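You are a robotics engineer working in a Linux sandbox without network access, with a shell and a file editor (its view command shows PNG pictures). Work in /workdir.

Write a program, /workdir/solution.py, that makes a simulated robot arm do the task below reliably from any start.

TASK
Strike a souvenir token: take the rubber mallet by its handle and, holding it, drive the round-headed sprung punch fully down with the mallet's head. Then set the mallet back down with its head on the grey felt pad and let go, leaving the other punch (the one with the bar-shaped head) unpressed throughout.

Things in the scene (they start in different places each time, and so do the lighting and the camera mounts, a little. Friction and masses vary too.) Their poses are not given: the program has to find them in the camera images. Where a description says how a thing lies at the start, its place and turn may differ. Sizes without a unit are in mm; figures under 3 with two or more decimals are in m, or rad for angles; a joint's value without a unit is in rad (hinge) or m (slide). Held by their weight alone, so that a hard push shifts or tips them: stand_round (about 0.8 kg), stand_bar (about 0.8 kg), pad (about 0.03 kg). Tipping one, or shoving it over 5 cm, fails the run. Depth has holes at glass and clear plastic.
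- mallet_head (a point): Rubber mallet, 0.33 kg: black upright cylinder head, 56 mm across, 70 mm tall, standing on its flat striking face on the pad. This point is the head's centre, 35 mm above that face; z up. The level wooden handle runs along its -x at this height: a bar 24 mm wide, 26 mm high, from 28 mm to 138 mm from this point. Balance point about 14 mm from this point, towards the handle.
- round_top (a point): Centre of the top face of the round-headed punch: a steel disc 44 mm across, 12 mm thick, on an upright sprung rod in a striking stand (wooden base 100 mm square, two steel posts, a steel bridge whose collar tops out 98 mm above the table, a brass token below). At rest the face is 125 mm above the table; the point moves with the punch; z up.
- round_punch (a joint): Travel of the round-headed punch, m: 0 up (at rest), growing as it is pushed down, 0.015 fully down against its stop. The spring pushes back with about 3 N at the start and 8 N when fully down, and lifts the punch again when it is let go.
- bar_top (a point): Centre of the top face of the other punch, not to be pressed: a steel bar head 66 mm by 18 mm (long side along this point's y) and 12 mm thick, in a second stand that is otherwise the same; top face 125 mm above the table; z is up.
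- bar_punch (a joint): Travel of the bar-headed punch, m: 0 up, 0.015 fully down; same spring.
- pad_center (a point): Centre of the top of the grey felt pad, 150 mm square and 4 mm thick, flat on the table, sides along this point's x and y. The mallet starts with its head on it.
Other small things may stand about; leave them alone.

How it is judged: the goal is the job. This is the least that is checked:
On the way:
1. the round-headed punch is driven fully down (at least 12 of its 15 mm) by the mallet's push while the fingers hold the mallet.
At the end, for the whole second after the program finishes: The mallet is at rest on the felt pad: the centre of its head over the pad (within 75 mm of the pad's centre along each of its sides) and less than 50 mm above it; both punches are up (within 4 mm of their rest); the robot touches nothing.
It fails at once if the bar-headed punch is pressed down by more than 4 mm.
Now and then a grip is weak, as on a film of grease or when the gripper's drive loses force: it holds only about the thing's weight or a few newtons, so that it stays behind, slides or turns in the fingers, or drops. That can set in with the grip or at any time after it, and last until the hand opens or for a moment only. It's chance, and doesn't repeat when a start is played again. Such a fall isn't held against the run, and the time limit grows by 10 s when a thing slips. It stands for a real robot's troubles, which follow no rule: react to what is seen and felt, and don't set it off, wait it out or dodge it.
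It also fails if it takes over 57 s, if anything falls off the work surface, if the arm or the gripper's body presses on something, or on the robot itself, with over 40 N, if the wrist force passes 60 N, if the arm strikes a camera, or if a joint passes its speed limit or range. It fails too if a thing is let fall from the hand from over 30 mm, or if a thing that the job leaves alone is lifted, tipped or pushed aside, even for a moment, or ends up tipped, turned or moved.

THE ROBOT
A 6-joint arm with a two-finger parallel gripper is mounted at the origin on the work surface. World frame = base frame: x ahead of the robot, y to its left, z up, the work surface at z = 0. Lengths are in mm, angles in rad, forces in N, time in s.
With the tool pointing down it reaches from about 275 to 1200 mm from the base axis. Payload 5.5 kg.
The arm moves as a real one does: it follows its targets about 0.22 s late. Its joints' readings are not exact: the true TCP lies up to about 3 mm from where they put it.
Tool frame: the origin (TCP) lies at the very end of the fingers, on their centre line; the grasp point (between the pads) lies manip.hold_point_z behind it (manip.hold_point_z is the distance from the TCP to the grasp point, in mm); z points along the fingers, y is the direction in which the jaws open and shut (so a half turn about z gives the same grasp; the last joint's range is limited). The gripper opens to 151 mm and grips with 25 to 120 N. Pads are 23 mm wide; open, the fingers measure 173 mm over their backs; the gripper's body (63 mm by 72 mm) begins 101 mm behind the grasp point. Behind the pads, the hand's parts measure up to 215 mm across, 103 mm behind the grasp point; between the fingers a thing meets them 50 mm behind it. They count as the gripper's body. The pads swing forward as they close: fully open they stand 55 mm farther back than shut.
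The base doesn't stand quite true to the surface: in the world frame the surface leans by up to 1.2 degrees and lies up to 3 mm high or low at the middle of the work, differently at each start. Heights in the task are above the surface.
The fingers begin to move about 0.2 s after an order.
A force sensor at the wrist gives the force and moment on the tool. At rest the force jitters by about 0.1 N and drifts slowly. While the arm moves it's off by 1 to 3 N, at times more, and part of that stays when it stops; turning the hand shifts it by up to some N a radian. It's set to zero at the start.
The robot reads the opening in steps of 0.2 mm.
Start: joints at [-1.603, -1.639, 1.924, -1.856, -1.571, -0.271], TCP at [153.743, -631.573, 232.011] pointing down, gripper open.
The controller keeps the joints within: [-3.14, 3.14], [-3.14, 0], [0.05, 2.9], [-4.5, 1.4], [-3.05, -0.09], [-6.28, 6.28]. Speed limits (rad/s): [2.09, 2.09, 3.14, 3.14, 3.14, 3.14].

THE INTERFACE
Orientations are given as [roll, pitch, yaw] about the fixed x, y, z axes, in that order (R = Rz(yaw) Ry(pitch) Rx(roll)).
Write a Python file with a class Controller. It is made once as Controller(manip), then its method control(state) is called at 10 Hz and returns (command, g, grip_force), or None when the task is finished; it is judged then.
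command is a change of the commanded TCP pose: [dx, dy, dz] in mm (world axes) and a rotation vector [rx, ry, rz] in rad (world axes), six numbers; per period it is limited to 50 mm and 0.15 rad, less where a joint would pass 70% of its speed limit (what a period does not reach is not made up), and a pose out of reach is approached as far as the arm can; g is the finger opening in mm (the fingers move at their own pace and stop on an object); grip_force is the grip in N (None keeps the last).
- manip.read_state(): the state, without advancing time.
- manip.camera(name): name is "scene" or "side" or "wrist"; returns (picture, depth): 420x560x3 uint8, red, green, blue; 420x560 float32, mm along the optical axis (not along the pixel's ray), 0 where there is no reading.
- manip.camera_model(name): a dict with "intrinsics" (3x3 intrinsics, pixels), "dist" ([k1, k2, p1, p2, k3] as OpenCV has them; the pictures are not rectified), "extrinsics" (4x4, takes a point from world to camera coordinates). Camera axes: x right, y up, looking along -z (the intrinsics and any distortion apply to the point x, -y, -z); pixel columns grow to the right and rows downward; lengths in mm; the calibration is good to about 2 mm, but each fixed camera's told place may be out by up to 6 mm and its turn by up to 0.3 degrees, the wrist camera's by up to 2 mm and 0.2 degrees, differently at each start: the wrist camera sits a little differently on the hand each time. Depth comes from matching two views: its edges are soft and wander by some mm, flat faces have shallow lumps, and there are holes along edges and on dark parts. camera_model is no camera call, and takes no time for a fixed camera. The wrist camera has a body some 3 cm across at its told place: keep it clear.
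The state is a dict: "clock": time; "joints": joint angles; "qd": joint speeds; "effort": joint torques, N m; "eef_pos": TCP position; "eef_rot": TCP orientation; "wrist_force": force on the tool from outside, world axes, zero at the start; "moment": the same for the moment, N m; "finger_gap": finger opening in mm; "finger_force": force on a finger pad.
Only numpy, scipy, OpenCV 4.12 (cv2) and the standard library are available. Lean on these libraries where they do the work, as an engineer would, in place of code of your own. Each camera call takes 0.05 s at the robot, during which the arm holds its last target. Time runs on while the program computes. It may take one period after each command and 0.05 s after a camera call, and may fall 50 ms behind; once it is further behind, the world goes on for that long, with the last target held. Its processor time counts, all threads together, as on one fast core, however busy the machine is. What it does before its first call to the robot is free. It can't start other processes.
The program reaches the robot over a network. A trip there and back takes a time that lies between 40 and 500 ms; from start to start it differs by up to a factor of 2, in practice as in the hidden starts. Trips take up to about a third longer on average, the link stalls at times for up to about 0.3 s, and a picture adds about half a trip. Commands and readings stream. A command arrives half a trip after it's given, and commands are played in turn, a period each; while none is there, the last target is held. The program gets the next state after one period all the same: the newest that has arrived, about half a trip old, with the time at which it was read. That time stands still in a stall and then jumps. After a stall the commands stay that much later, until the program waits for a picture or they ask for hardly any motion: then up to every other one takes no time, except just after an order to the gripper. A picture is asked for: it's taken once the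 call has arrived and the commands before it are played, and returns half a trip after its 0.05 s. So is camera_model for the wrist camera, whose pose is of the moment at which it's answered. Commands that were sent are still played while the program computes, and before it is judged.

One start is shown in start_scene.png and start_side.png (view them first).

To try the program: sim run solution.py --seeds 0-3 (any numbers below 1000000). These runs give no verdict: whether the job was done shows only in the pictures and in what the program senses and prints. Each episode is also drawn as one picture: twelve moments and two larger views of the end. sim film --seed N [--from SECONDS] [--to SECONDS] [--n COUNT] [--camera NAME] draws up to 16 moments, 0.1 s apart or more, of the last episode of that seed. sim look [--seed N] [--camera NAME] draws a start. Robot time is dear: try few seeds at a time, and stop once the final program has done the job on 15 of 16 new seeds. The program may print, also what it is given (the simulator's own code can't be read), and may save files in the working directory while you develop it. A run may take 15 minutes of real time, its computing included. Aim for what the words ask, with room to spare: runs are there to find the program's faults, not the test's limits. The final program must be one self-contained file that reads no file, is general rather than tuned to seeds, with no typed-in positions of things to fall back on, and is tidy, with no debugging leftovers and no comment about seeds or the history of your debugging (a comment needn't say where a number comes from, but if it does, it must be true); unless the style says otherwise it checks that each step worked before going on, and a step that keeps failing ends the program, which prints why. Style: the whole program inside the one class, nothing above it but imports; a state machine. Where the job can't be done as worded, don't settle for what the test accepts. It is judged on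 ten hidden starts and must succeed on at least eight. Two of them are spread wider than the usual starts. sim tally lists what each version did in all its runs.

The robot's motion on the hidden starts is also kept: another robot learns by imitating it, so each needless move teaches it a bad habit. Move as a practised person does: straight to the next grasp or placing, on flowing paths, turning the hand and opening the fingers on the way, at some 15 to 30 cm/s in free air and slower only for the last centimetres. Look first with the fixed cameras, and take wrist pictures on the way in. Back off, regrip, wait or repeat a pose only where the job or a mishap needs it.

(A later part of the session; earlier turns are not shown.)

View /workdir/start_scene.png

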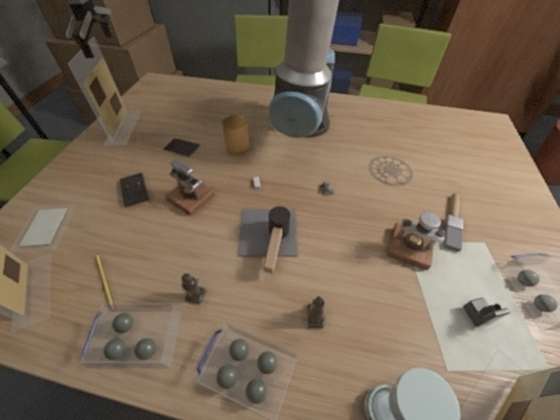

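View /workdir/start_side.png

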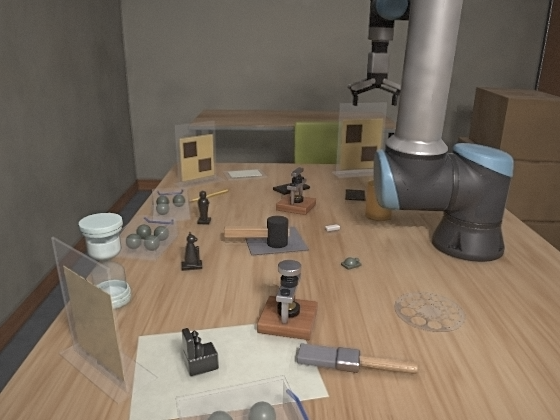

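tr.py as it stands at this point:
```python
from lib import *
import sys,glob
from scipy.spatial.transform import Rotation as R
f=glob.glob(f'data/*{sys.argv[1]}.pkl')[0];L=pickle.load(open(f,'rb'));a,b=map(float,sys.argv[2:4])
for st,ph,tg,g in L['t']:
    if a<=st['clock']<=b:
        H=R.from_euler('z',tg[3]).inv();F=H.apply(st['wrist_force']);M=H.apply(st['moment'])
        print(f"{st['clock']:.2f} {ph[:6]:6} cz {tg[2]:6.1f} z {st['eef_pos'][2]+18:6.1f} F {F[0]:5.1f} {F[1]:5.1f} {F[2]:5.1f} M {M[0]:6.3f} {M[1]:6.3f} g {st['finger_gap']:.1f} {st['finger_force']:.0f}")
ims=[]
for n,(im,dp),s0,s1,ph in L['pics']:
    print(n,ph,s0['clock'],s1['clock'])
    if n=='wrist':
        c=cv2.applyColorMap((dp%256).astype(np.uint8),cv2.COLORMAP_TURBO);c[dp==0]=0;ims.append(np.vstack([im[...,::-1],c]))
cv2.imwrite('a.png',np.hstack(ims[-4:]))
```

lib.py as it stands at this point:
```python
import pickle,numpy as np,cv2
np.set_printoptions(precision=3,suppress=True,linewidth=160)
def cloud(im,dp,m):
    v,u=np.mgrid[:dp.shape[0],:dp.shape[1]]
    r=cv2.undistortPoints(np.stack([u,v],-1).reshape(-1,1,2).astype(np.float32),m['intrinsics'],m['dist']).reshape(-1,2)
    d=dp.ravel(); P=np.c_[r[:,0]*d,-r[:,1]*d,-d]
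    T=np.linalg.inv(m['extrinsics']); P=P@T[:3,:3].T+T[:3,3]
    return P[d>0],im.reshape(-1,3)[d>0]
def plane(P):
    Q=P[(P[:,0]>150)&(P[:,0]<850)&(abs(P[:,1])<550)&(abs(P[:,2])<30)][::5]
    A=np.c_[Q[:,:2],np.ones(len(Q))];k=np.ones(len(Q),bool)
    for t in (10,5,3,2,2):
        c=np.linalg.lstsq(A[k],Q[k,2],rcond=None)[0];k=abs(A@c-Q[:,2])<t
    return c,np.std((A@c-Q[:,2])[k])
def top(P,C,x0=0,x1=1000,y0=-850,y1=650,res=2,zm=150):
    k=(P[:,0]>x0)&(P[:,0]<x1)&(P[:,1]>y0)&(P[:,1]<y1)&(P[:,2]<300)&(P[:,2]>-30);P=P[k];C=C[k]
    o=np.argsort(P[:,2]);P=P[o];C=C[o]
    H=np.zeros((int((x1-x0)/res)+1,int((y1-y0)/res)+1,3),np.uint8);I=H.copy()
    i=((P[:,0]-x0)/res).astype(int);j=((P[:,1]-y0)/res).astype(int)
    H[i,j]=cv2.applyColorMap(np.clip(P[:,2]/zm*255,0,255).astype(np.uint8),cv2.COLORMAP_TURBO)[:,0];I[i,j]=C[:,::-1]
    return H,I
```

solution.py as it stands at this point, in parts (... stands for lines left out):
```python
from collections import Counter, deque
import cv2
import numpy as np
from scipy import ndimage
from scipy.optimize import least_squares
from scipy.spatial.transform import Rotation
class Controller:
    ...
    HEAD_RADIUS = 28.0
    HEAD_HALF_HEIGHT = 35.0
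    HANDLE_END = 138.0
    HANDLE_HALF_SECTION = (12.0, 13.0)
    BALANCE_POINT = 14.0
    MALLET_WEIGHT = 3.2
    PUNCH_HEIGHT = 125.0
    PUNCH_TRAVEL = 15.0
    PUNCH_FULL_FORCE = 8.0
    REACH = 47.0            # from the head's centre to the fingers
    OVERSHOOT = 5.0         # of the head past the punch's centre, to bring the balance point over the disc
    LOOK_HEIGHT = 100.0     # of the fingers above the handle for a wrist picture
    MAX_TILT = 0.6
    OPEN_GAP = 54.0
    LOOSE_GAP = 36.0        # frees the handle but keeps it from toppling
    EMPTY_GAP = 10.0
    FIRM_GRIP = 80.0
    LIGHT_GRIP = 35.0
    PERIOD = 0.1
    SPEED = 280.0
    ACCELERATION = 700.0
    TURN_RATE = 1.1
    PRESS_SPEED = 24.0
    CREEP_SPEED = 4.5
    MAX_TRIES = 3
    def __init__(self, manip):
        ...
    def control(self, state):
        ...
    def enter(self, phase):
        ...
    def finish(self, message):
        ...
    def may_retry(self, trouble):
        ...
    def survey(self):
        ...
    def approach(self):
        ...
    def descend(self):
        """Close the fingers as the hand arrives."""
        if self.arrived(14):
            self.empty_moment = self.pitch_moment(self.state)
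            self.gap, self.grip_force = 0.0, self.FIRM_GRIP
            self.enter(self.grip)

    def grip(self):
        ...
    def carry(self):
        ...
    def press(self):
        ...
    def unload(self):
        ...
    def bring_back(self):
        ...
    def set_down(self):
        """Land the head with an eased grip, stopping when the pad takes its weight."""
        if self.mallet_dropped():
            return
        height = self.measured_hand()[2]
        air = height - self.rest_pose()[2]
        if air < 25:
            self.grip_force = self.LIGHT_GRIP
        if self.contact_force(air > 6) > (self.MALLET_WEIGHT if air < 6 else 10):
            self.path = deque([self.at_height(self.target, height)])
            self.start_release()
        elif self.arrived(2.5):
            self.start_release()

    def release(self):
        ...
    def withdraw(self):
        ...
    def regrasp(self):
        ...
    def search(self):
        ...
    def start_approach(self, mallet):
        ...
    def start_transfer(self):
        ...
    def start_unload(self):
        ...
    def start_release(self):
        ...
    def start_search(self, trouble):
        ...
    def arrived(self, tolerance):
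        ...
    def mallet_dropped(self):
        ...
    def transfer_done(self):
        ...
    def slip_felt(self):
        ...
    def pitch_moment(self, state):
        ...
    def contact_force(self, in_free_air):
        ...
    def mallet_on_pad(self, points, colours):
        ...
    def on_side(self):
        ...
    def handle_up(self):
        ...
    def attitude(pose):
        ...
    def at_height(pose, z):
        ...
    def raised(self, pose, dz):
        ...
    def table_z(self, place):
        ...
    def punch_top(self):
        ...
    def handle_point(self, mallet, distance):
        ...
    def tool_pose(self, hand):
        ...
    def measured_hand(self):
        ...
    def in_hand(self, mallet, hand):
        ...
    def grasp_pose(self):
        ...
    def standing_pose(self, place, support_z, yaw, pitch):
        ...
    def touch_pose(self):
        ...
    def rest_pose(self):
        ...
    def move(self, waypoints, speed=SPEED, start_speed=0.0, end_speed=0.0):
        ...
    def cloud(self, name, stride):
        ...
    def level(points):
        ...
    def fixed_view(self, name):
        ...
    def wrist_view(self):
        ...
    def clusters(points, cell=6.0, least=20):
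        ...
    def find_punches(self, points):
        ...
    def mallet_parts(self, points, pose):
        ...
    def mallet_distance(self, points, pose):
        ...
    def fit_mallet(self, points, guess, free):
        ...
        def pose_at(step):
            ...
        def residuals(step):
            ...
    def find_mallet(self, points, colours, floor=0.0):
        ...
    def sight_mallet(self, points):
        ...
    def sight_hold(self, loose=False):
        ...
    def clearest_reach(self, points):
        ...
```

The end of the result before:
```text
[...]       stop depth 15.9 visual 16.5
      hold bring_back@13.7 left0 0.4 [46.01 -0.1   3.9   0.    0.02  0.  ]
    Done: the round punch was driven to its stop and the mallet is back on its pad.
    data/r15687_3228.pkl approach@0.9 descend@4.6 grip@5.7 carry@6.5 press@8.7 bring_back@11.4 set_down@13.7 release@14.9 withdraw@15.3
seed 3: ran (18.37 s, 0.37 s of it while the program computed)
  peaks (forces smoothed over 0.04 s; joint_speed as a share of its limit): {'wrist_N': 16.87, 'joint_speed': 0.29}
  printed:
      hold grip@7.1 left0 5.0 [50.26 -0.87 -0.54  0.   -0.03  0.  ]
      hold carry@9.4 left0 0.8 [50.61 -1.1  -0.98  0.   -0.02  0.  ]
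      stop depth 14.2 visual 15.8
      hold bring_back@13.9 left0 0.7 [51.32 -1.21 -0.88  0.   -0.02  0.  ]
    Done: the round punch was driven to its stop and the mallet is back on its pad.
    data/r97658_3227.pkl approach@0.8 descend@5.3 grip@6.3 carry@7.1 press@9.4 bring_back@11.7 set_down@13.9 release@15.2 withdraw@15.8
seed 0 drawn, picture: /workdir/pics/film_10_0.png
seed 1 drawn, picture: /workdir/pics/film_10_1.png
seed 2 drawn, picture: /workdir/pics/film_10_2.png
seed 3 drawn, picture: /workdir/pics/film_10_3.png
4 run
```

```bash
cd /workdir; python tr.py 3228 4 16; sim film --seed 2 --from 8.5 --to 12.5 --n 12 --camera side
```

View /workdir/pics/film_10_2.png

```text
4.07 approa cz  157.8 z  238.4 F   0.3   1.5   0.1 M  0.047  0.076 g 112.7 0
4.17 approa cz  141.0 z  226.3 F  -1.4  -1.2   1.5 M  0.098  0.132 g 92.9 0
4.28 approa cz  130.8 z  205.2 F  -1.5   1.6   0.5 M  0.132  0.159 g 72.4 0
4.38 descen cz  121.4 z  183.7 F  -0.7  -0.3  -0.7 M  0.108  0.143 g 56.4 0
4.67 descen cz  106.6 z  139.4 F  -0.1   0.3  -0.4 M -0.011  0.034 g 54.0 0
4.73 descen cz   90.9 z  135.7 F   0.1   0.4   0.1 M -0.035  0.017 g 54.0 0
4.73 descen cz   75.2 z  135.7 F   0.1   0.4   0.1 M -0.035  0.017 g 54.0 0
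4.97 descen cz   59.4 z  119.7 F   0.4  -0.3  -1.3 M -0.007  0.002 g 54.0 0
5.08 descen cz   44.5 z  111.4 F   0.1   0.2   0.2 M -0.034  0.007 g 54.0 0
5.15 descen cz   34.9 z  103.7 F   0.6  -0.4   0.3 M -0.000  0.012 g 54.0 0
5.28 descen cz   31.3 z   87.5 F  -0.0   0.4   0.5 M -0.013  0.004 g 54.0 0
5.38 descen cz   31.3 z   72.9 F  -0.5  -0.3  -0.4 M -0.017 -0.003 g 54.0 0
5.47 descen cz   31.3 z   58.3 F   0.4   0.1  -0.6 M -0.015  0.009 g 54.0 0
5.58 descen cz   31.3 z   46.3 F  -0.5  -0.5  -0.5 M -0.016  0.009 g 54.0 0
5.67 grip   cz   31.3 z   38.4 F   0.3   0.2  -0.9 M -0.012  0.005 g 54.0 0
5.77 grip   cz   31.3 z   34.6 F   0.5   0.0   0.0 M -0.028  0.020 g 54.0 0
5.87 grip   cz   31.3 z   32.7 F   0.5  -0.1  -0.1 M -0.016  0.002 g 54.0 0
5.97 grip   cz   31.3 z   31.9 F  -0.0  -0.2   0.1 M -0.022  0.015 g 54.0 0
6.08 grip   cz   31.3 z   31.5 F   0.1  -0.0   0.1 M -0.009 -0.009 g 51.5 0
6.17 grip   cz   31.3 z   31.4 F   0.0   0.0  -0.0 M -0.013  0.013 g 37.1 0
6.27 carry  cz   36.0 z   31.5 F  -3.9  -3.8  15.4 M -1.750  1.210 g 22.3 64
6.67 carry  cz   47.5 z   31.8 F  -0.1  -2.1   8.1 M -0.870 -0.020 g 21.9 78
6.75 carry  cz   65.9 z   31.8 F   0.7  -0.8   5.4 M -0.456 -0.346 g 21.9 78
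6.87 carry  cz   91.2 z   33.2 F  -0.1   0.1  -3.9 M -0.071  0.155 g 21.7 79
6.95 carry  cz  118.8 z   37.6 F  -0.0   0.1  -4.2 M -0.025  0.126 g 21.7 79
7.06 carry  cz  145.8 z   49.1 F  -0.0   0.1  -4.7 M -0.016  0.132 g 21.7 79
7.15 carry  cz  170.7 z   64.5 F   0.4   1.1  -3.8 M -0.032  0.115 g 21.7 79
7.26 carry  cz  191.3 z   88.2 F   1.1   0.2  -3.2 M  0.024  0.018 g 21.7 79
7.35 carry  cz  205.8 z  110.9 F   0.6  -0.7  -3.1 M  0.033 -0.030 g 21.7 79
7.47 carry  cz  214.1 z  139.7 F   1.6   0.8  -2.7 M  0.037 -0.102 g 21.7 79
7.56 carry  cz  217.7 z  161.1 F   1.4   1.3  -2.0 M  0.048 -0.123 g 21.7 79
7.66 carry  cz  218.0 z  181.4 F   1.5   1.2  -1.6 M  0.029 -0.084 g 21.7 79
7.77 carry  cz  218.0 z  198.0 F   0.4  -0.9  -2.3 M  0.027 -0.022 g 21.7 79
7.85 carry  cz  218.0 z  206.6 F   1.7  -1.1  -2.4 M -0.001  0.023 g 21.7 79
7.96 carry  cz  218.0 z  213.0 F   0.3  -0.5  -2.1 M -0.017  0.078 g 21.7 79
8.06 carry  cz  218.0 z  215.8 F   0.1  -0.4  -1.8 M -0.018  0.082 g 21.7 79
8.16 carry  cz  218.0 z  216.9 F   0.8   0.1  -2.4 M -0.019  0.099 g 21.7 79
8.27 carry  cz  218.0 z  217.4 F   0.0  -0.4  -3.5 M -0.043  0.095 g 21.7 79
8.35 carry  cz  218.0 z  217.6 F  -0.4   0.0  -3.0 M -0.029  0.115 g 21.7 79
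8.47 press  cz  217.8 z  217.7 F   0.6   0.9  -3.0 M -0.056  0.233 g 21.7 79
8.78 press  cz  211.4 z  217.8 F  -0.7  -0.4  -3.2 M -0.089  0.333 g 21.7 79
8.88 press  cz  198.3 z  217.7 F   0.7   0.0  -3.1 M -0.001 -0.052 g 21.7 79
8.98 press  cz  183.5 z  217.4 F   1.0  -0.1  -2.3 M  0.017 -0.047 g 21.7 79
9.08 press  cz  170.8 z  214.6 F   0.3   0.1  -2.2 M -0.035  0.119 g 21.7 79
9.18 press  cz  164.9 z  207.3 F  -0.7   0.5  -2.9 M -0.058  0.222 g 21.7 79
9.27 press  cz  162.5 z  198.5 F  -0.3  -0.0  -3.5 M -0.077  0.218 g 21.7 79
9.38 press  cz  160.1 z  185.3 F  -0.2  -0.2  -3.1 M -0.032  0.184 g 21.7 79
9.47 press  cz  157.7 z  176.8 F  -0.3   0.4  -3.8 M -0.029  0.155 g 21.7 79
9.58 press  cz  155.3 z  168.7 F   0.2   0.3  -3.9 M -0.032  0.120 g 21.7 79
9.62 press  cz  152.9 z  167.0 F   0.2  -0.1  -3.6 M -0.036  0.114 g 21.7 79
9.78 press  cz  150.5 z  161.3 F   0.4  -0.1  -3.4 M -0.032  0.107 g 21.7 79
9.88 press  cz  148.1 z  159.0 F   0.0   0.0  -3.3 M -0.032  0.108 g 21.7 79
9.98 press  cz  145.7 z  157.3 F   0.2  -0.8   0.5 M -0.373 -0.026 g 21.7 80
10.07 press  cz  145.3 z  155.6 F   0.2  -0.9   0.9 M -0.438  0.016 g 21.7 80
10.18 press  cz  144.8 z  153.4 F  -0.2  -1.0   1.6 M -0.518  0.054 g 21.7 80
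10.28 press  cz  144.4 z  151.1 F  -0.1  -1.1   2.1 M -0.549  0.095 g 21.7 80
10.38 press  cz  143.9 z  148.7 F  -0.7  -1.4   3.0 M -0.591  0.163 g 21.7 80
10.48 press  cz  143.5 z  147.0 F  -0.6  -1.6   3.3 M -0.677  0.210 g 21.7 80
10.58 press  cz  143.0 z  146.0 F  -0.3  -1.2   3.8 M -0.674  0.158 g 21.7 80
10.68 press  cz  142.6 z  145.3 F  -0.7  -1.4   4.0 M -0.702  0.167 g 21.7 80
10.78 press  cz  142.1 z  144.8 F  -0.6  -1.3   4.3 M -0.727  0.153 g 21.7 80
10.88 press  cz  141.7 z  144.3 F  -0.3  -1.7   4.5 M -0.717  0.158 g 21.7 80
10.98 press  cz  141.2 z  143.9 F  -0.5  -1.5   4.6 M -0.767  0.160 g 21.7 80
11.08 press  cz  140.8 z  143.4 F  -0.4  -1.6   4.9 M -0.787  0.184 g 21.7 80
11.17 press  cz  140.3 z  143.0 F  -0.6  -1.8   5.0 M -0.822  0.180 g 21.7 80
11.28 press  cz  139.9 z  142.6 F  -1.0  -2.1   7.9 M -0.939  0.216 g 21.7 81
11.38 bring_ cz  144.6 z  142.4 F  -0.2  -2.8  11.7 M -1.233 -0.023 g 21.7 81
11.47 bring_ cz  156.1 z  142.3 F  -0.1  -3.6  15.8 M -1.499 -0.160 g 21.7 82
11.58 bring_ cz  174.2 z  142.2 F  -0.1  -4.0  19.7 M -1.762 -0.302 g 21.7 82
11.68 bring_ cz  194.2 z  142.2 F   0.4  -3.8  19.6 M -1.614 -0.491 g 21.7 82
11.78 bring_ cz  207.0 z  142.9 F   0.2   1.7   3.6 M  0.520 -0.147 g 21.7 80
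11.88 bring_ cz  213.7 z  147.7 F   0.2   1.5   1.8 M  0.397 -0.028 g 21.7 80
11.97 bring_ cz  216.9 z  158.0 F  -2.0  -0.1  -1.5 M -0.190  0.445 g 21.7 79
12.07 bring_ cz  218.0 z  172.6 F  -2.2  -0.3  -3.3 M -0.126  0.472 g 21.7 79
12.18 bring_ cz  218.1 z  189.3 F  -1.4   0.6  -2.2 M -0.112  0.371 g 21.7 79
12.28 bring_ cz  218.1 z  200.4 F   0.2   0.3  -1.9 M -0.066  0.272 g 21.7 79
12.38 bring_ cz  218.1 z  208.7 F  -0.6  -0.3  -2.6 M -0.050  0.194 g 21.7 79
12.48 bring_ cz  217.7 z  213.8 F   1.1   0.3  -2.5 M -0.034  0.145 g 21.7 79
12.58 bring_ cz  215.0 z  216.1 F   0.6   0.1  -3.4 M -0.027  0.132 g 21.7 79
12.68 bring_ cz  208.8 z  217.1 F  -0.0  -0.1  -2.1 M -0.031  0.128 g 21.7 79
12.78 bring_ cz  197.3 z  217.5 F  -0.8   0.9  -2.8 M -0.028  0.127 g 21.7 79
12.88 bring_ cz  178.5 z  217.5 F  -1.5  -0.3  -2.1 M -0.021  0.118 g 21.7 79
12.97 bring_ cz  153.5 z  216.5 F   0.5   0.3  -2.8 M -0.025  0.126 g 21.7 79
13.07 bring_ cz  129.6 z  213.5 F   0.3   0.3  -2.2 M -0.013  0.084 g 21.7 79
13.18 bring_ cz  112.4 z  207.0 F   0.7   0.2  -2.1 M  0.016  0.026 g 21.7 79
13.28 bring_ cz  102.0 z  195.5 F  -0.2   0.7  -1.6 M  0.041 -0.091 g 21.7 79
13.38 set_do cz   91.9 z  178.0 F   1.8   1.2  -2.9 M  0.073 -0.163 g 21.7 79
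13.79 set_do cz   78.3 z  108.8 F   0.6  -0.0  -4.0 M -0.025  0.135 g 21.7 79
13.90 set_do cz   64.7 z  104.0 F  -0.0   0.2  -2.2 M -0.025  0.134 g 21.7 79
14.00 set_do cz   51.2 z   98.5 F   0.4  -0.4  -2.1 M -0.017  0.129 g 21.7 79
14.10 set_do cz   40.3 z   89.8 F   0.3   0.7  -2.5 M -0.012  0.143 g 21.7 79
14.19 set_do cz   36.0 z   79.3 F   0.2  -0.3  -2.2 M -0.022  0.161 g 21.7 79
14.30 set_do cz   35.1 z   65.9 F  -0.5   0.6  -3.3 M -0.020  0.150 g 21.7 79
14.40 set_do cz   34.1 z   53.9 F   0.6   0.3  -4.4 M -0.022  0.167 g 21.7 79
14.50 set_do cz   33.2 z   44.9 F   0.3  -0.0  -3.9 M -0.021  0.178 g 21.7 79
14.60 set_do cz   32.2 z   39.5 F  -0.2  -0.1  -3.3 M -0.018  0.176 g 21.7 79
14.70 set_do cz   31.3 z   36.5 F   0.1   0.1  -3.1 M -0.021  0.168 g 21.7 79
14.79 set_do cz   31.3 z   34.8 F   0.1  -0.3  -3.1 M -0.019  0.155 g 21.7 79
14.88 releas cz   31.3 z   33.6 F   0.0  -0.1  -3.2 M -0.013  0.159 g 21.7 79
14.99 releas cz   31.3 z   32.4 F   0.1  -0.2  -3.1 M -0.005  0.165 g 21.7 79
15.10 releas cz   31.3 z   31.8 F  -1.2  -1.9   3.5 M -0.637  0.351 g 21.7 80
15.19 releas cz   31.3 z   31.7 F  -1.2  -2.3   5.7 M -0.866  0.401 g 21.7 81
15.30 withdr cz   34.8 z   31.4 F  -0.0  -0.1   0.2 M -0.026  0.044 g 34.8 0
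15.39 withdr cz   44.3 z   31.3 F   0.0  -0.1   0.3 M -0.037  0.040 g 49.3 0
15.49 withdr cz   59.8 z   31.4 F   0.0  -0.0   0.1 M -0.019  0.031 g 54.0 0
15.59 withdr cz   81.3 z   32.4 F   0.1  -0.0  -0.4 M -0.007  0.038 g 54.0 0
15.69 withdr cz  102.8 z   36.5 F  -0.2   0.0  -0.7 M -0.021  0.041 g 54.0 0
15.79 withdr cz  118.3 z   45.1 F  -0.2  -0.2  -0.4 M -0.024  0.044 g 54.0 0
15.88 withdr cz  127.8 z   57.6 F  -0.2   0.1  -0.4 M -0.024  0.043 g 54.0 0
16.00 withdr cz  131.3 z   78.3 F   0.9  -0.1  -0.2 M -0.019  0.031 g 54.0 0
scene survey 0.1917 0.375
side survey 0.6833 0.8833
wrist approach 4.3833 4.5667
wrist grip 6.2667 6.55
wrist carry 8.4667 8.675
wrist bring_back 13.375 13.6917
wrist withdraw 16.0833 16.3083
picture: /workdir/pics/part_0_2.png
```

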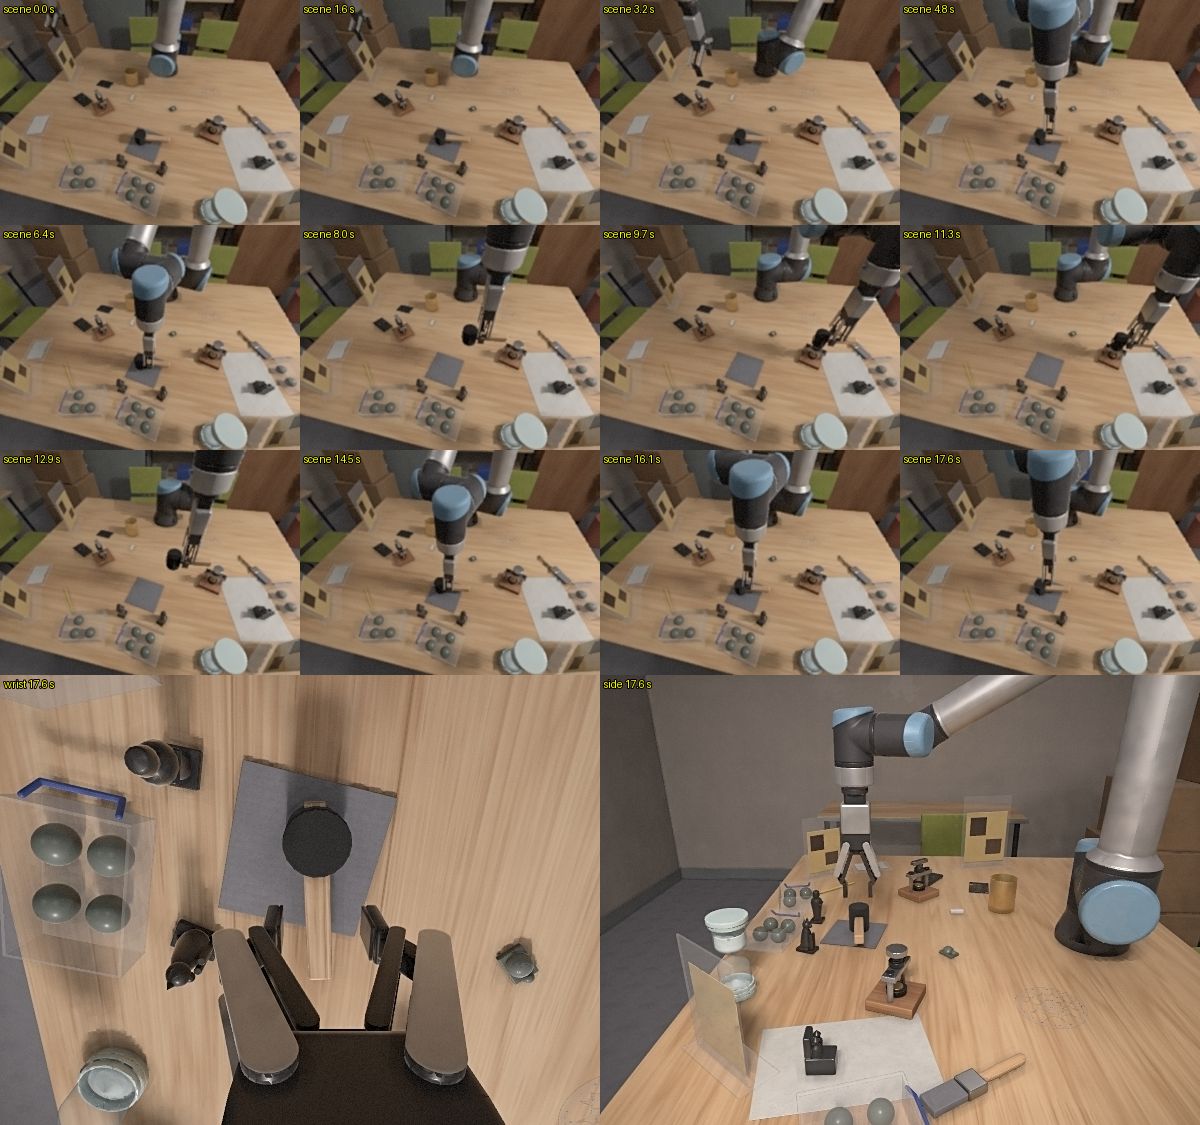

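View /workdir/pics/part_0_2.png

```bash
cd /workdir; python - <<'E'
s=open('solution.py').read()
s=s.replace("self.arrived(14)","self.arrived(28)")
s=s.replace("""        if air < 25:
""","""        if len(self.path) * self.PERIOD < 0.5:
""")
open('solution.py','w').write(s)
E
cat solution.py wrap.txt > t.py; sim run t.py --seeds 4-11 | grep -v drawn
```

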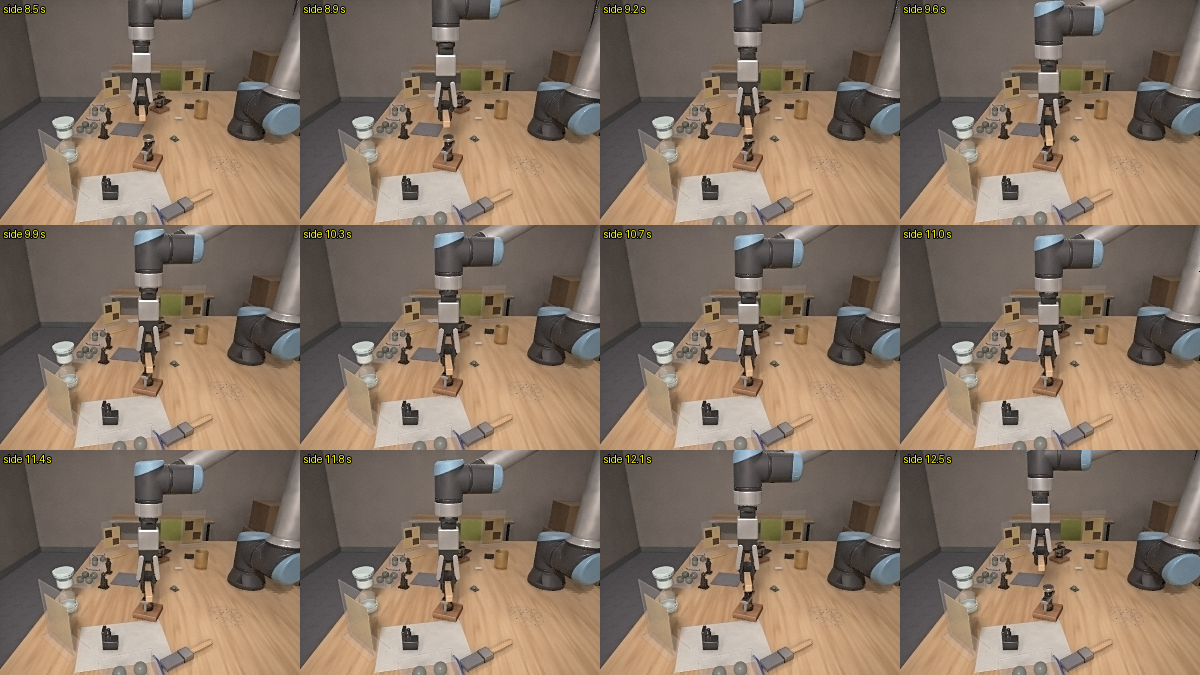

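```text
seed 4: ran (16.0 s, 0.33 s of it while the program computed)
  peaks (forces smoothed over 0.04 s; joint_speed as a share of its limit): {'wrist_N': 17.92, 'joint_speed': 0.27}
  printed:
      hold grip@6.6 left0 4.0 [44.58 -0.75  0.31  0.   -0.03 -0.  ]
      hold carry@8.2 left0 1.7 [44.62  0.52 -0.25  0.   -0.02 -0.  ]
      stop depth 14.4 visual 16.3
      hold bring_back@12.0 left0 0.1 [44.57  0.49 -0.35  0.   -0.02 -0.  ]
    Done: the round punch was driven to its stop and the mallet is back on its pad.
    data/r58934_7264.pkl approach@0.8 descend@4.9 grip@5.8 carry@6.6 press@8.2 bring_back@10.4 set_down@12.0 release@13.2 withdraw@13.6
seed 5: ran (16.2 s, 0.22 s of it while the program computed)
  peaks (forces smoothed over 0.04 s; joint_speed as a share of its limit): {'wrist_N': 14.92, 'joint_speed': 0.27}
  printed:
      hold grip@5.5 left0 5.5 [50.98 -1.3   1.51  0.   -0.04  0.  ]
      hold carry@7.1 left2 2.4 [51.53 -0.1   0.22  0.   -0.02  0.  ]
      hold carry@7.5 left0 0.3 [51.29 -0.05  0.33  0.   -0.02  0.  ]
      stop depth 15.0 visual 16.5
      hold bring_back@12.0 left0 1.2 [51.06 -1.19  0.23  0.   -0.02  0.  ]
    Done: the round punch was driven to its stop and the mallet is back on its pad.
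    data/r99796_7259.pkl approach@0.8 descend@3.7 grip@4.6 carry@5.5 press@7.5 bring_back@10.0 set_down@12.0 release@13.3 withdraw@13.8
seed 6: ran (16.82 s, 0.38 s of it while the program computed)
  peaks (forces smoothed over 0.04 s; joint_speed as a share of its limit): {'wrist_N': 15.72, 'joint_speed': 0.22}
  printed:
      hold grip@5.4 left0 10.6 [56.35 -1.57  1.06  0.   -0.04  0.  ]
      hold carry@6.8 left7 2.1 [56.83 -0.11  0.25  0.   -0.03  0.  ]
      hold carry@7.8 left0 0.7 [56.72 -0.79  0.19  0.   -0.02  0.  ]
      stop depth 15.2 visual 17.0
      hold bring_back@12.7 left0 1.6 [55.37 -1.22  0.53  0.   -0.03  0.  ]
    Done: the round punch was driven to its stop and the mallet is back on its pad.
    data/r58882_7263.pkl approach@0.8 descend@3.7 grip@4.6 carry@5.4 press@7.8 bring_back@10.4 set_down@12.7 release@13.9 withdraw@14.3
seed 7: ran (17.29 s, 0.33 s of it while the program computed)
  peaks (forces smoothed over 0.04 s; joint_speed as a share of its limit): {'wrist_N': 17.21, 'joint_speed': 0.37}
  printed:
      hold grip@6.8 left0 3.3 [49.44  1.24  0.67  0.   -0.01  0.  ]
      hold carry@8.5 left0 1.1 [49.46  1.01  0.01  0.    0.    0.  ]
      stop depth 15.8 visual 14.9
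      hold bring_back@13.2 left0 0.5 [49.87  1.23 -0.06  0.    0.    0.  ]
    Done: the round punch was driven to its stop and the mallet is back on its pad.
    data/r92129_7262.pkl approach@0.8 descend@5.1 grip@6.0 carry@6.8 press@8.5 bring_back@11.1 set_down@13.2 release@14.4 withdraw@14.9
seed 8: stopped at 5.23 s: the force at the wrist passed 60 N (5.23 s, 0.26 s of it while the program computed)
  peaks (forces smoothed over 0.04 s; joint_speed as a share of its limit): {'wrist_N': 70.06, 'joint_speed': 0.25}
seed 9: ran (17.63 s, 0.17 s of it while the program computed)
  peaks (forces smoothed over 0.04 s; joint_speed as a share of its limit): {'wrist_N': 15.78, 'joint_speed': 0.35}
  printed:
      hold grip@7.0 left0 4.7 [44.46 -0.83  5.62  0.    0.01 -0.  ]
      hold carry@9.0 left0 1.8 [45.31 -2.2   5.38  0.    0.01 -0.  ]
      stop depth 14.7 visual 16.1
      hold bring_back@13.4 left0 0.6 [44.91 -1.8   5.32  0.    0.01 -0.  ]
    Done: the round punch was driven to its stop and the mallet is back on its pad.
    data/r83198_8378.pkl approach@0.7 descend@5.3 grip@6.2 carry@7.0 press@9.0 bring_back@11.3 set_down@13.4 release@14.7 withdraw@15.2
seed 10: stopped at 6.26 s: the force at the wrist passed 60 N (6.26 s, 0.28 s of it while the program computed)
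  peaks (forces smoothed over 0.04 s; joint_speed as a share of its limit): {'wrist_N': 63.79, 'joint_speed': 0.36}
seed 11: ran (17.11 s, 0.33 s of it while the program computed)
  peaks (forces smoothed over 0.04 s; joint_speed as a share of its limit): {'wrist_N': 17.6, 'joint_speed': 0.29}
  printed:
      hold grip@5.2 left0 3.7 [48.41 -0.37 -0.9   0.   -0.02  0.  ]
      hold carry@7.6 left0 2.8 [48.39  2.   -1.49  0.   -0.01  0.  ]
      stop depth 16.3 visual 14.9
      hold bring_back@12.8 left0 2.4 [48.47 -0.34 -1.62  0.   -0.    0.  ]
    Done: the round punch was driven to its stop and the mallet is back on its pad.
    data/r198_8422.pkl approach@0.8 descend@3.2 grip@4.2 carry@5.2 press@7.6 bring_back@10.2 set_down@12.8 release@14.1 withdraw@14.6
8 run
```

View /workdir/pics/look_1.png

```bash
cd /workdir; ls pics; sim film --seed 8 --from 4.3 --to 5.23 --n 8 --camera wrist; sim film --seed 10 --from 5.4 --to 6.26 --n 8 --camera wrist
cat > v.py <<'E'
from lib import *
import glob,solution
from scipy.spatial.transform import Rotation as R
class M:
    hold_point_z=18.
    def __init__(s,L): s.L=L;s.i=0;s.st=L['t'][0][0]
    def read_state(s): return s.st
    def camera_model(s,n): return s.L['models'][n]
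    def camera(s,n):
        p=s.L['pics'][s.i];s.i+=1;s.st=p[3];assert p[0]==n;return p[1]
for f in sorted(glob.glob('data/r*.pkl')):
    L=pickle.load(open(f,'rb'));m=M(L);c=solution.Controller(m);print(f,L['h2t'][0,0])
    for st,*_ in L['t']:
        ph=c.phase;c.control(st)
        if ph!=c.phase and ph!=c.descend:
            p=L['pics'][m.i-1];print('  ',ph.__name__,c.mallet,p[3]['eef_pos']-p[2]['eef_pos'],round(p[3]['clock']-p[2]['clock'],2))
        if c.phase==c.carry:break
    print('   maxF at grip',max(np.linalg.norm(t[0]['wrist_force']) for t in L['t'] if t[1] in('grip','carry')))
E
python v.py
```

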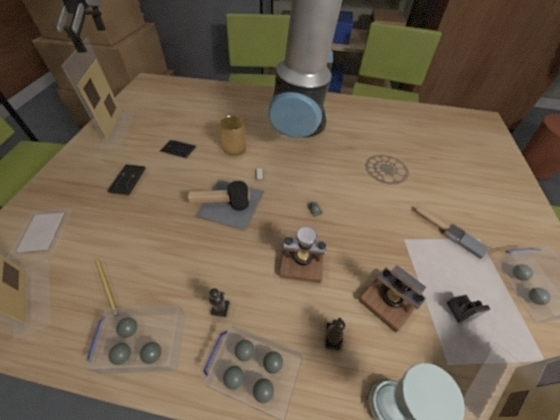

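```text
film_10_0.png
film_10_1.png
film_10_2.png
film_10_3.png
film_18_10.png
film_18_11.png
film_18_4.png
film_18_5.png
film_18_6.png
film_18_7.png
film_18_8.png
film_18_9.png
film_6_0.png
film_6_1.png
look_1.png
part_0_2.png
picture: /workdir/pics/part_1_8.png
picture: /workdir/pics/part_2_10.png
data/r15687_3228.pkl 1.0
   survey [624.393 -37.461  32.835   4.792  -0.001   0.   ] [-0.01   0.009 -0.008] 0.2
   approach [626.856 -41.937  33.352   4.757  -0.001   0.005] [  3.718   6.432 -33.857] 0.18
   grip [627.842 -40.862  36.099  -1.527   0.008   0.   ] [ 0.205 -0.137  0.273] 0.28
   maxF at grip 16.36577028333887
data/r198_8422.pkl -1.0
   survey [ 421.988 -286.262   37.788    1.925   -0.019    0.   ] [-0.002  0.004 -0.002] 0.24
   approach [ 424.338 -282.495   37.833    1.898   -0.002    0.002] [  7.69    9.563 -43.419] 0.23
   grip [ 424.538 -281.47    35.445    1.898   -0.019    0.   ] [ 0.009 -0.033 -0.032] 0.33
   maxF at grip 12.546878336255428
data/r43914_3230.pkl -1.0
   survey [640.834 273.864  33.178   1.402   0.003   0.   ] [-0.002  0.011 -0.008] 0.22
   approach [642.421 270.022  32.765   1.381  -0.002   0.01 ] [  4.861  10.778 -46.718] 0.25
   grip [644.486 272.367  35.637   1.382  -0.009   0.   ] [ 0.005 -0.009  0.002] 0.24
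   maxF at grip 8.704690115384048
data/r58882_7263.pkl -1.0
   survey [ 550.935 -262.782   41.086    1.832    0.003    0.   ] [-0.008 -0.004 -0.004] 0.18
   approach [ 538.458 -275.542   41.441    1.857   -0.001    0.002] [ 27.256  23.022 -69.725] 0.38
   grip [ 537.604 -266.441   40.91     1.857   -0.039    0.   ] [ 0.026 -0.049 -0.036] 0.22
   maxF at grip 6.7800202306192565
data/r58934_7264.pkl -1.0
   survey [595.704  87.613  39.542   2.862   0.004   0.   ] [-0.005 -0.01   0.007] 0.2
   approach [597.301  82.617  39.418   2.832  -0.     -0.015] [ 13.835  21.729 -65.124] 0.35
   grip [600.074  82.414  38.334   2.867  -0.035  -0.   ] [ 0.059 -0.008 -0.017] 0.21
   maxF at grip 9.487825602937843
data/r83198_8378.pkl 1.0
   survey [602.115 300.332  30.394   5.638  -0.007   0.   ] [-0.01   0.     0.005] 0.2
   approach [610.448 296.849  29.391   5.647  -0.002  -0.005] [  3.505  10.689 -46.472] 0.24
   grip [608.337 297.773  33.65   -0.636   0.003  -0.   ] [-0.008  0.009 -0.046] 0.22
   maxF at grip 11.82873554749574
data/r89267_3231.pkl 1.0
   survey [507.157 123.389  41.916   4.868   0.003   0.   ] [0.005 0.006 0.004] 0.18
   approach [512.881 123.749  42.961   4.846  -0.004  -0.001] [  3.14   10.063 -37.778] 0.21
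   grip [508.32  122.502  42.116  -1.415   0.006  -0.   ] [-0.002  0.016 -0.006] 0.18
   maxF at grip 11.1688457472099
data/r92129_7262.pkl 1.0
   survey [512.659 219.672  44.22    5.976  -0.007   0.   ] [-0.016  0.003 -0.001] 0.22
   approach [516.514 212.369  43.633   5.938  -0.001   0.003] [  4.423  15.739 -46.652] 0.25
   grip [519.916 212.779  43.01   -0.345  -0.012   0.   ] [ 0.017  0.008 -0.047] 0.23
   maxF at grip 12.709454071840268
data/r97658_3227.pkl 1.0
   survey [524.903 170.963  38.857   0.877  -0.001   0.   ] [-0.004  0.002 -0.002] 0.22
   approach [527.939 169.194  39.744   0.847  -0.002   0.007] [  3.9    11.532 -45.542] 0.25
   grip [531.122 171.051  37.702   0.847  -0.03    0.   ] [-0.011 -0.007 -0.013] 0.22
   maxF at grip 13.02071176208233
data/r99796_7259.pkl -1.0
   survey [ 444.42  -126.243   34.524    1.811   -0.01     0.   ] [-0.007  0.003 -0.004] 0.22
   approach [ 442.592 -130.871   35.031    1.829   -0.003    0.005] [  6.905  12.356 -46.76 ] 0.24
   grip [ 442.997 -126.973   34.992    1.829   -0.046    0.   ] [ 0.042 -0.04  -0.034] 0.25
   maxF at grip 12.027757172967513
```

View /workdir/pics/part_1_8.png

View /workdir/pics/part_2_10.png

View /workdir/pics/film_18_10.png

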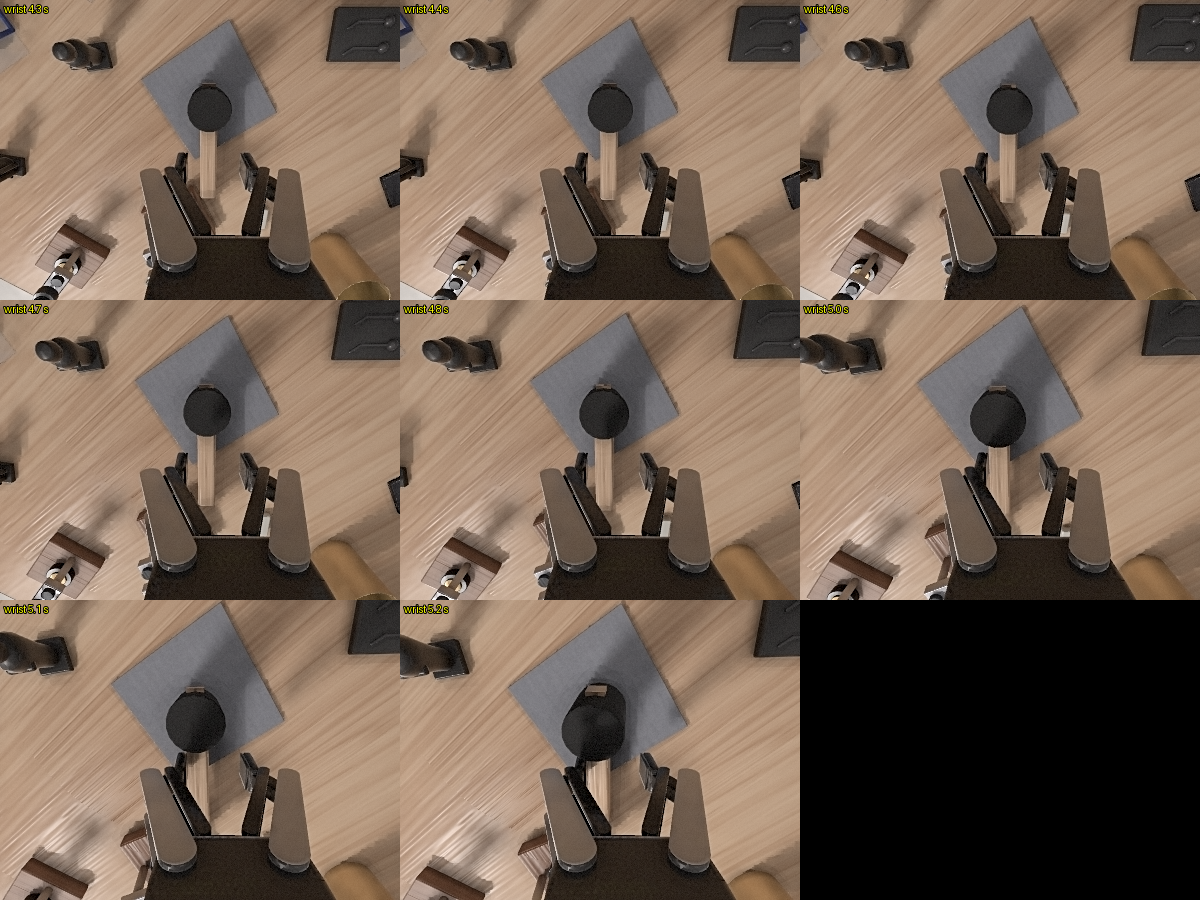

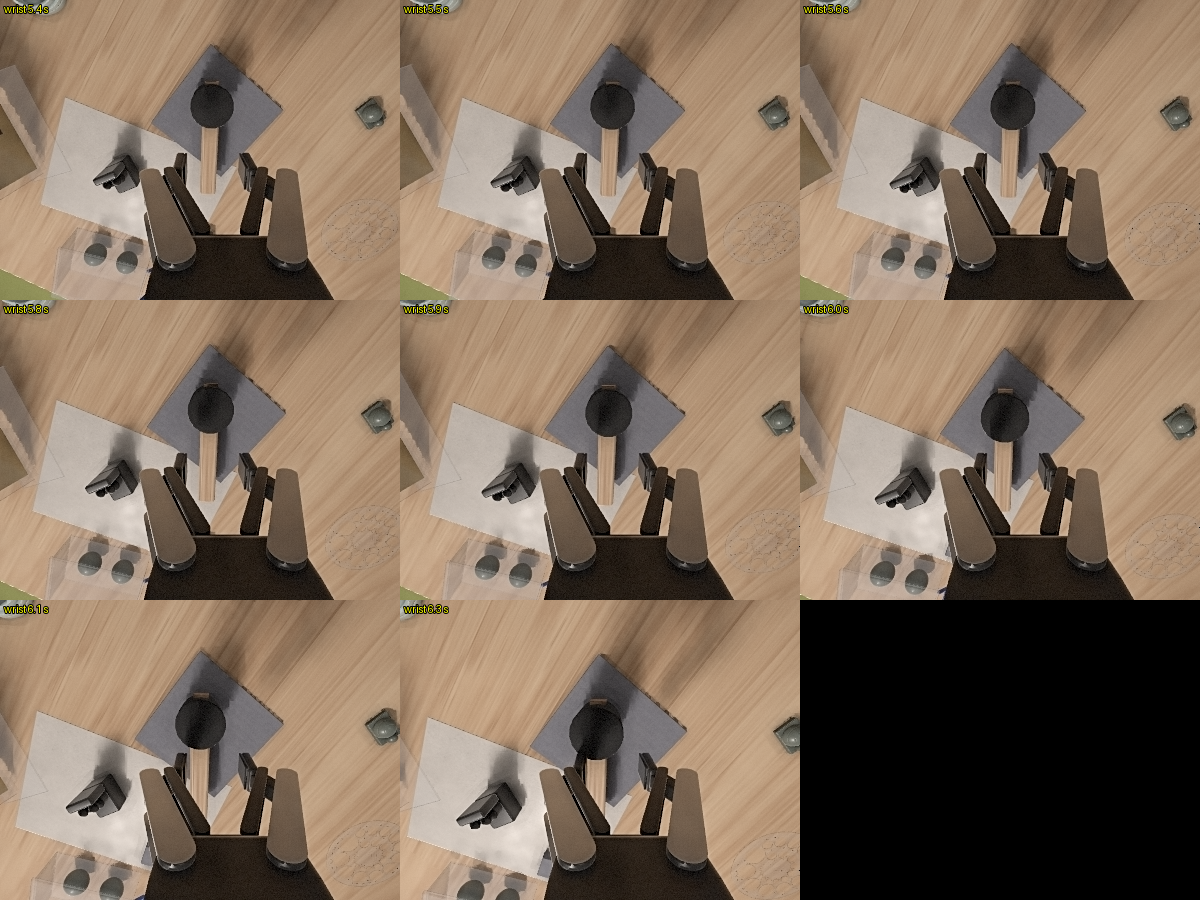

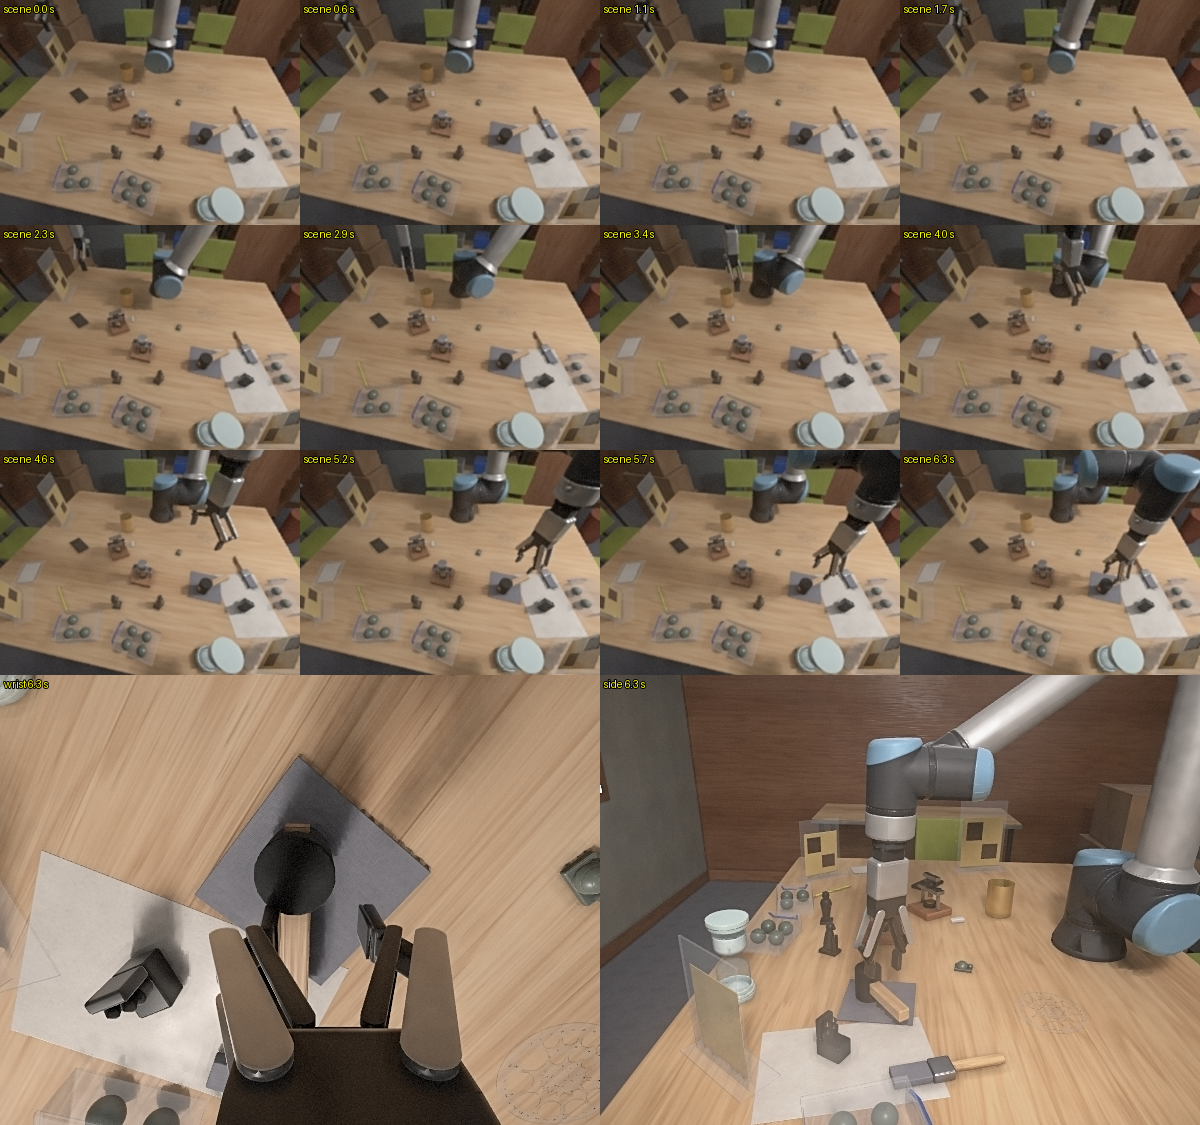

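```bash
cd /workdir; cat > w.py <<'E'
from lib import *
import glob
from scipy.spatial.transform import Rotation as R
for f in sorted(glob.glob('data/r*.pkl')):
    L=pickle.load(open(f,'rb'));T=L['t'];t,i=np.unique([x[0]['clock'] for x in T],return_index=True);T=[T[j] for j in i]
    g=[x for x in T if x[1]=='grip'][0];H=R.from_euler('z',g[2][3]).inv();m0=H.apply(g[0]['moment'])[1];o=[]
    for j,x in enumerate(T):
        if x[1]=='carry' and T[j-5][0]['eef_pos'][2]>48:
            S=[y[0] for y in T[j-5:j+1]];tt=t[j-5:j+1];v=np.diff(H.apply([s['eef_pos'] for s in S])[:,0])/np.diff(tt)
            a=(v[-1]-v[0])*2/(tt[-1]+tt[-2]-tt[1]-tt[0]);o.append(H.apply([s['moment'] for s in S])[1:-1,1].mean()-m0-.00047*a)
    print(f[-8:-4],round(m0,3),(np.array(o)*1000).astype(int))
E
python w.py
```

```text
3228 0.005 [118 119 114 112 104 100 100]
8422 0.001 [112 120 104  97  93  85  91  83  72  61  54]
3230 0.013 [123 119 119 125 109 108 106 105 102  97  92  87  82  81  77]
7263 0.014 [ 81  69 114 111 107  91  71  15]
7264 -0.009 [74 64]
8378 0.02 [107 112 107 109 106]
3231 0.036 [147 141 135 131]
7262 0.02 [144 143 141 135]
3227 0.012 [118 110 101  90  81  74  68  64]
7259 0.019 [86 79 59 93]
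```

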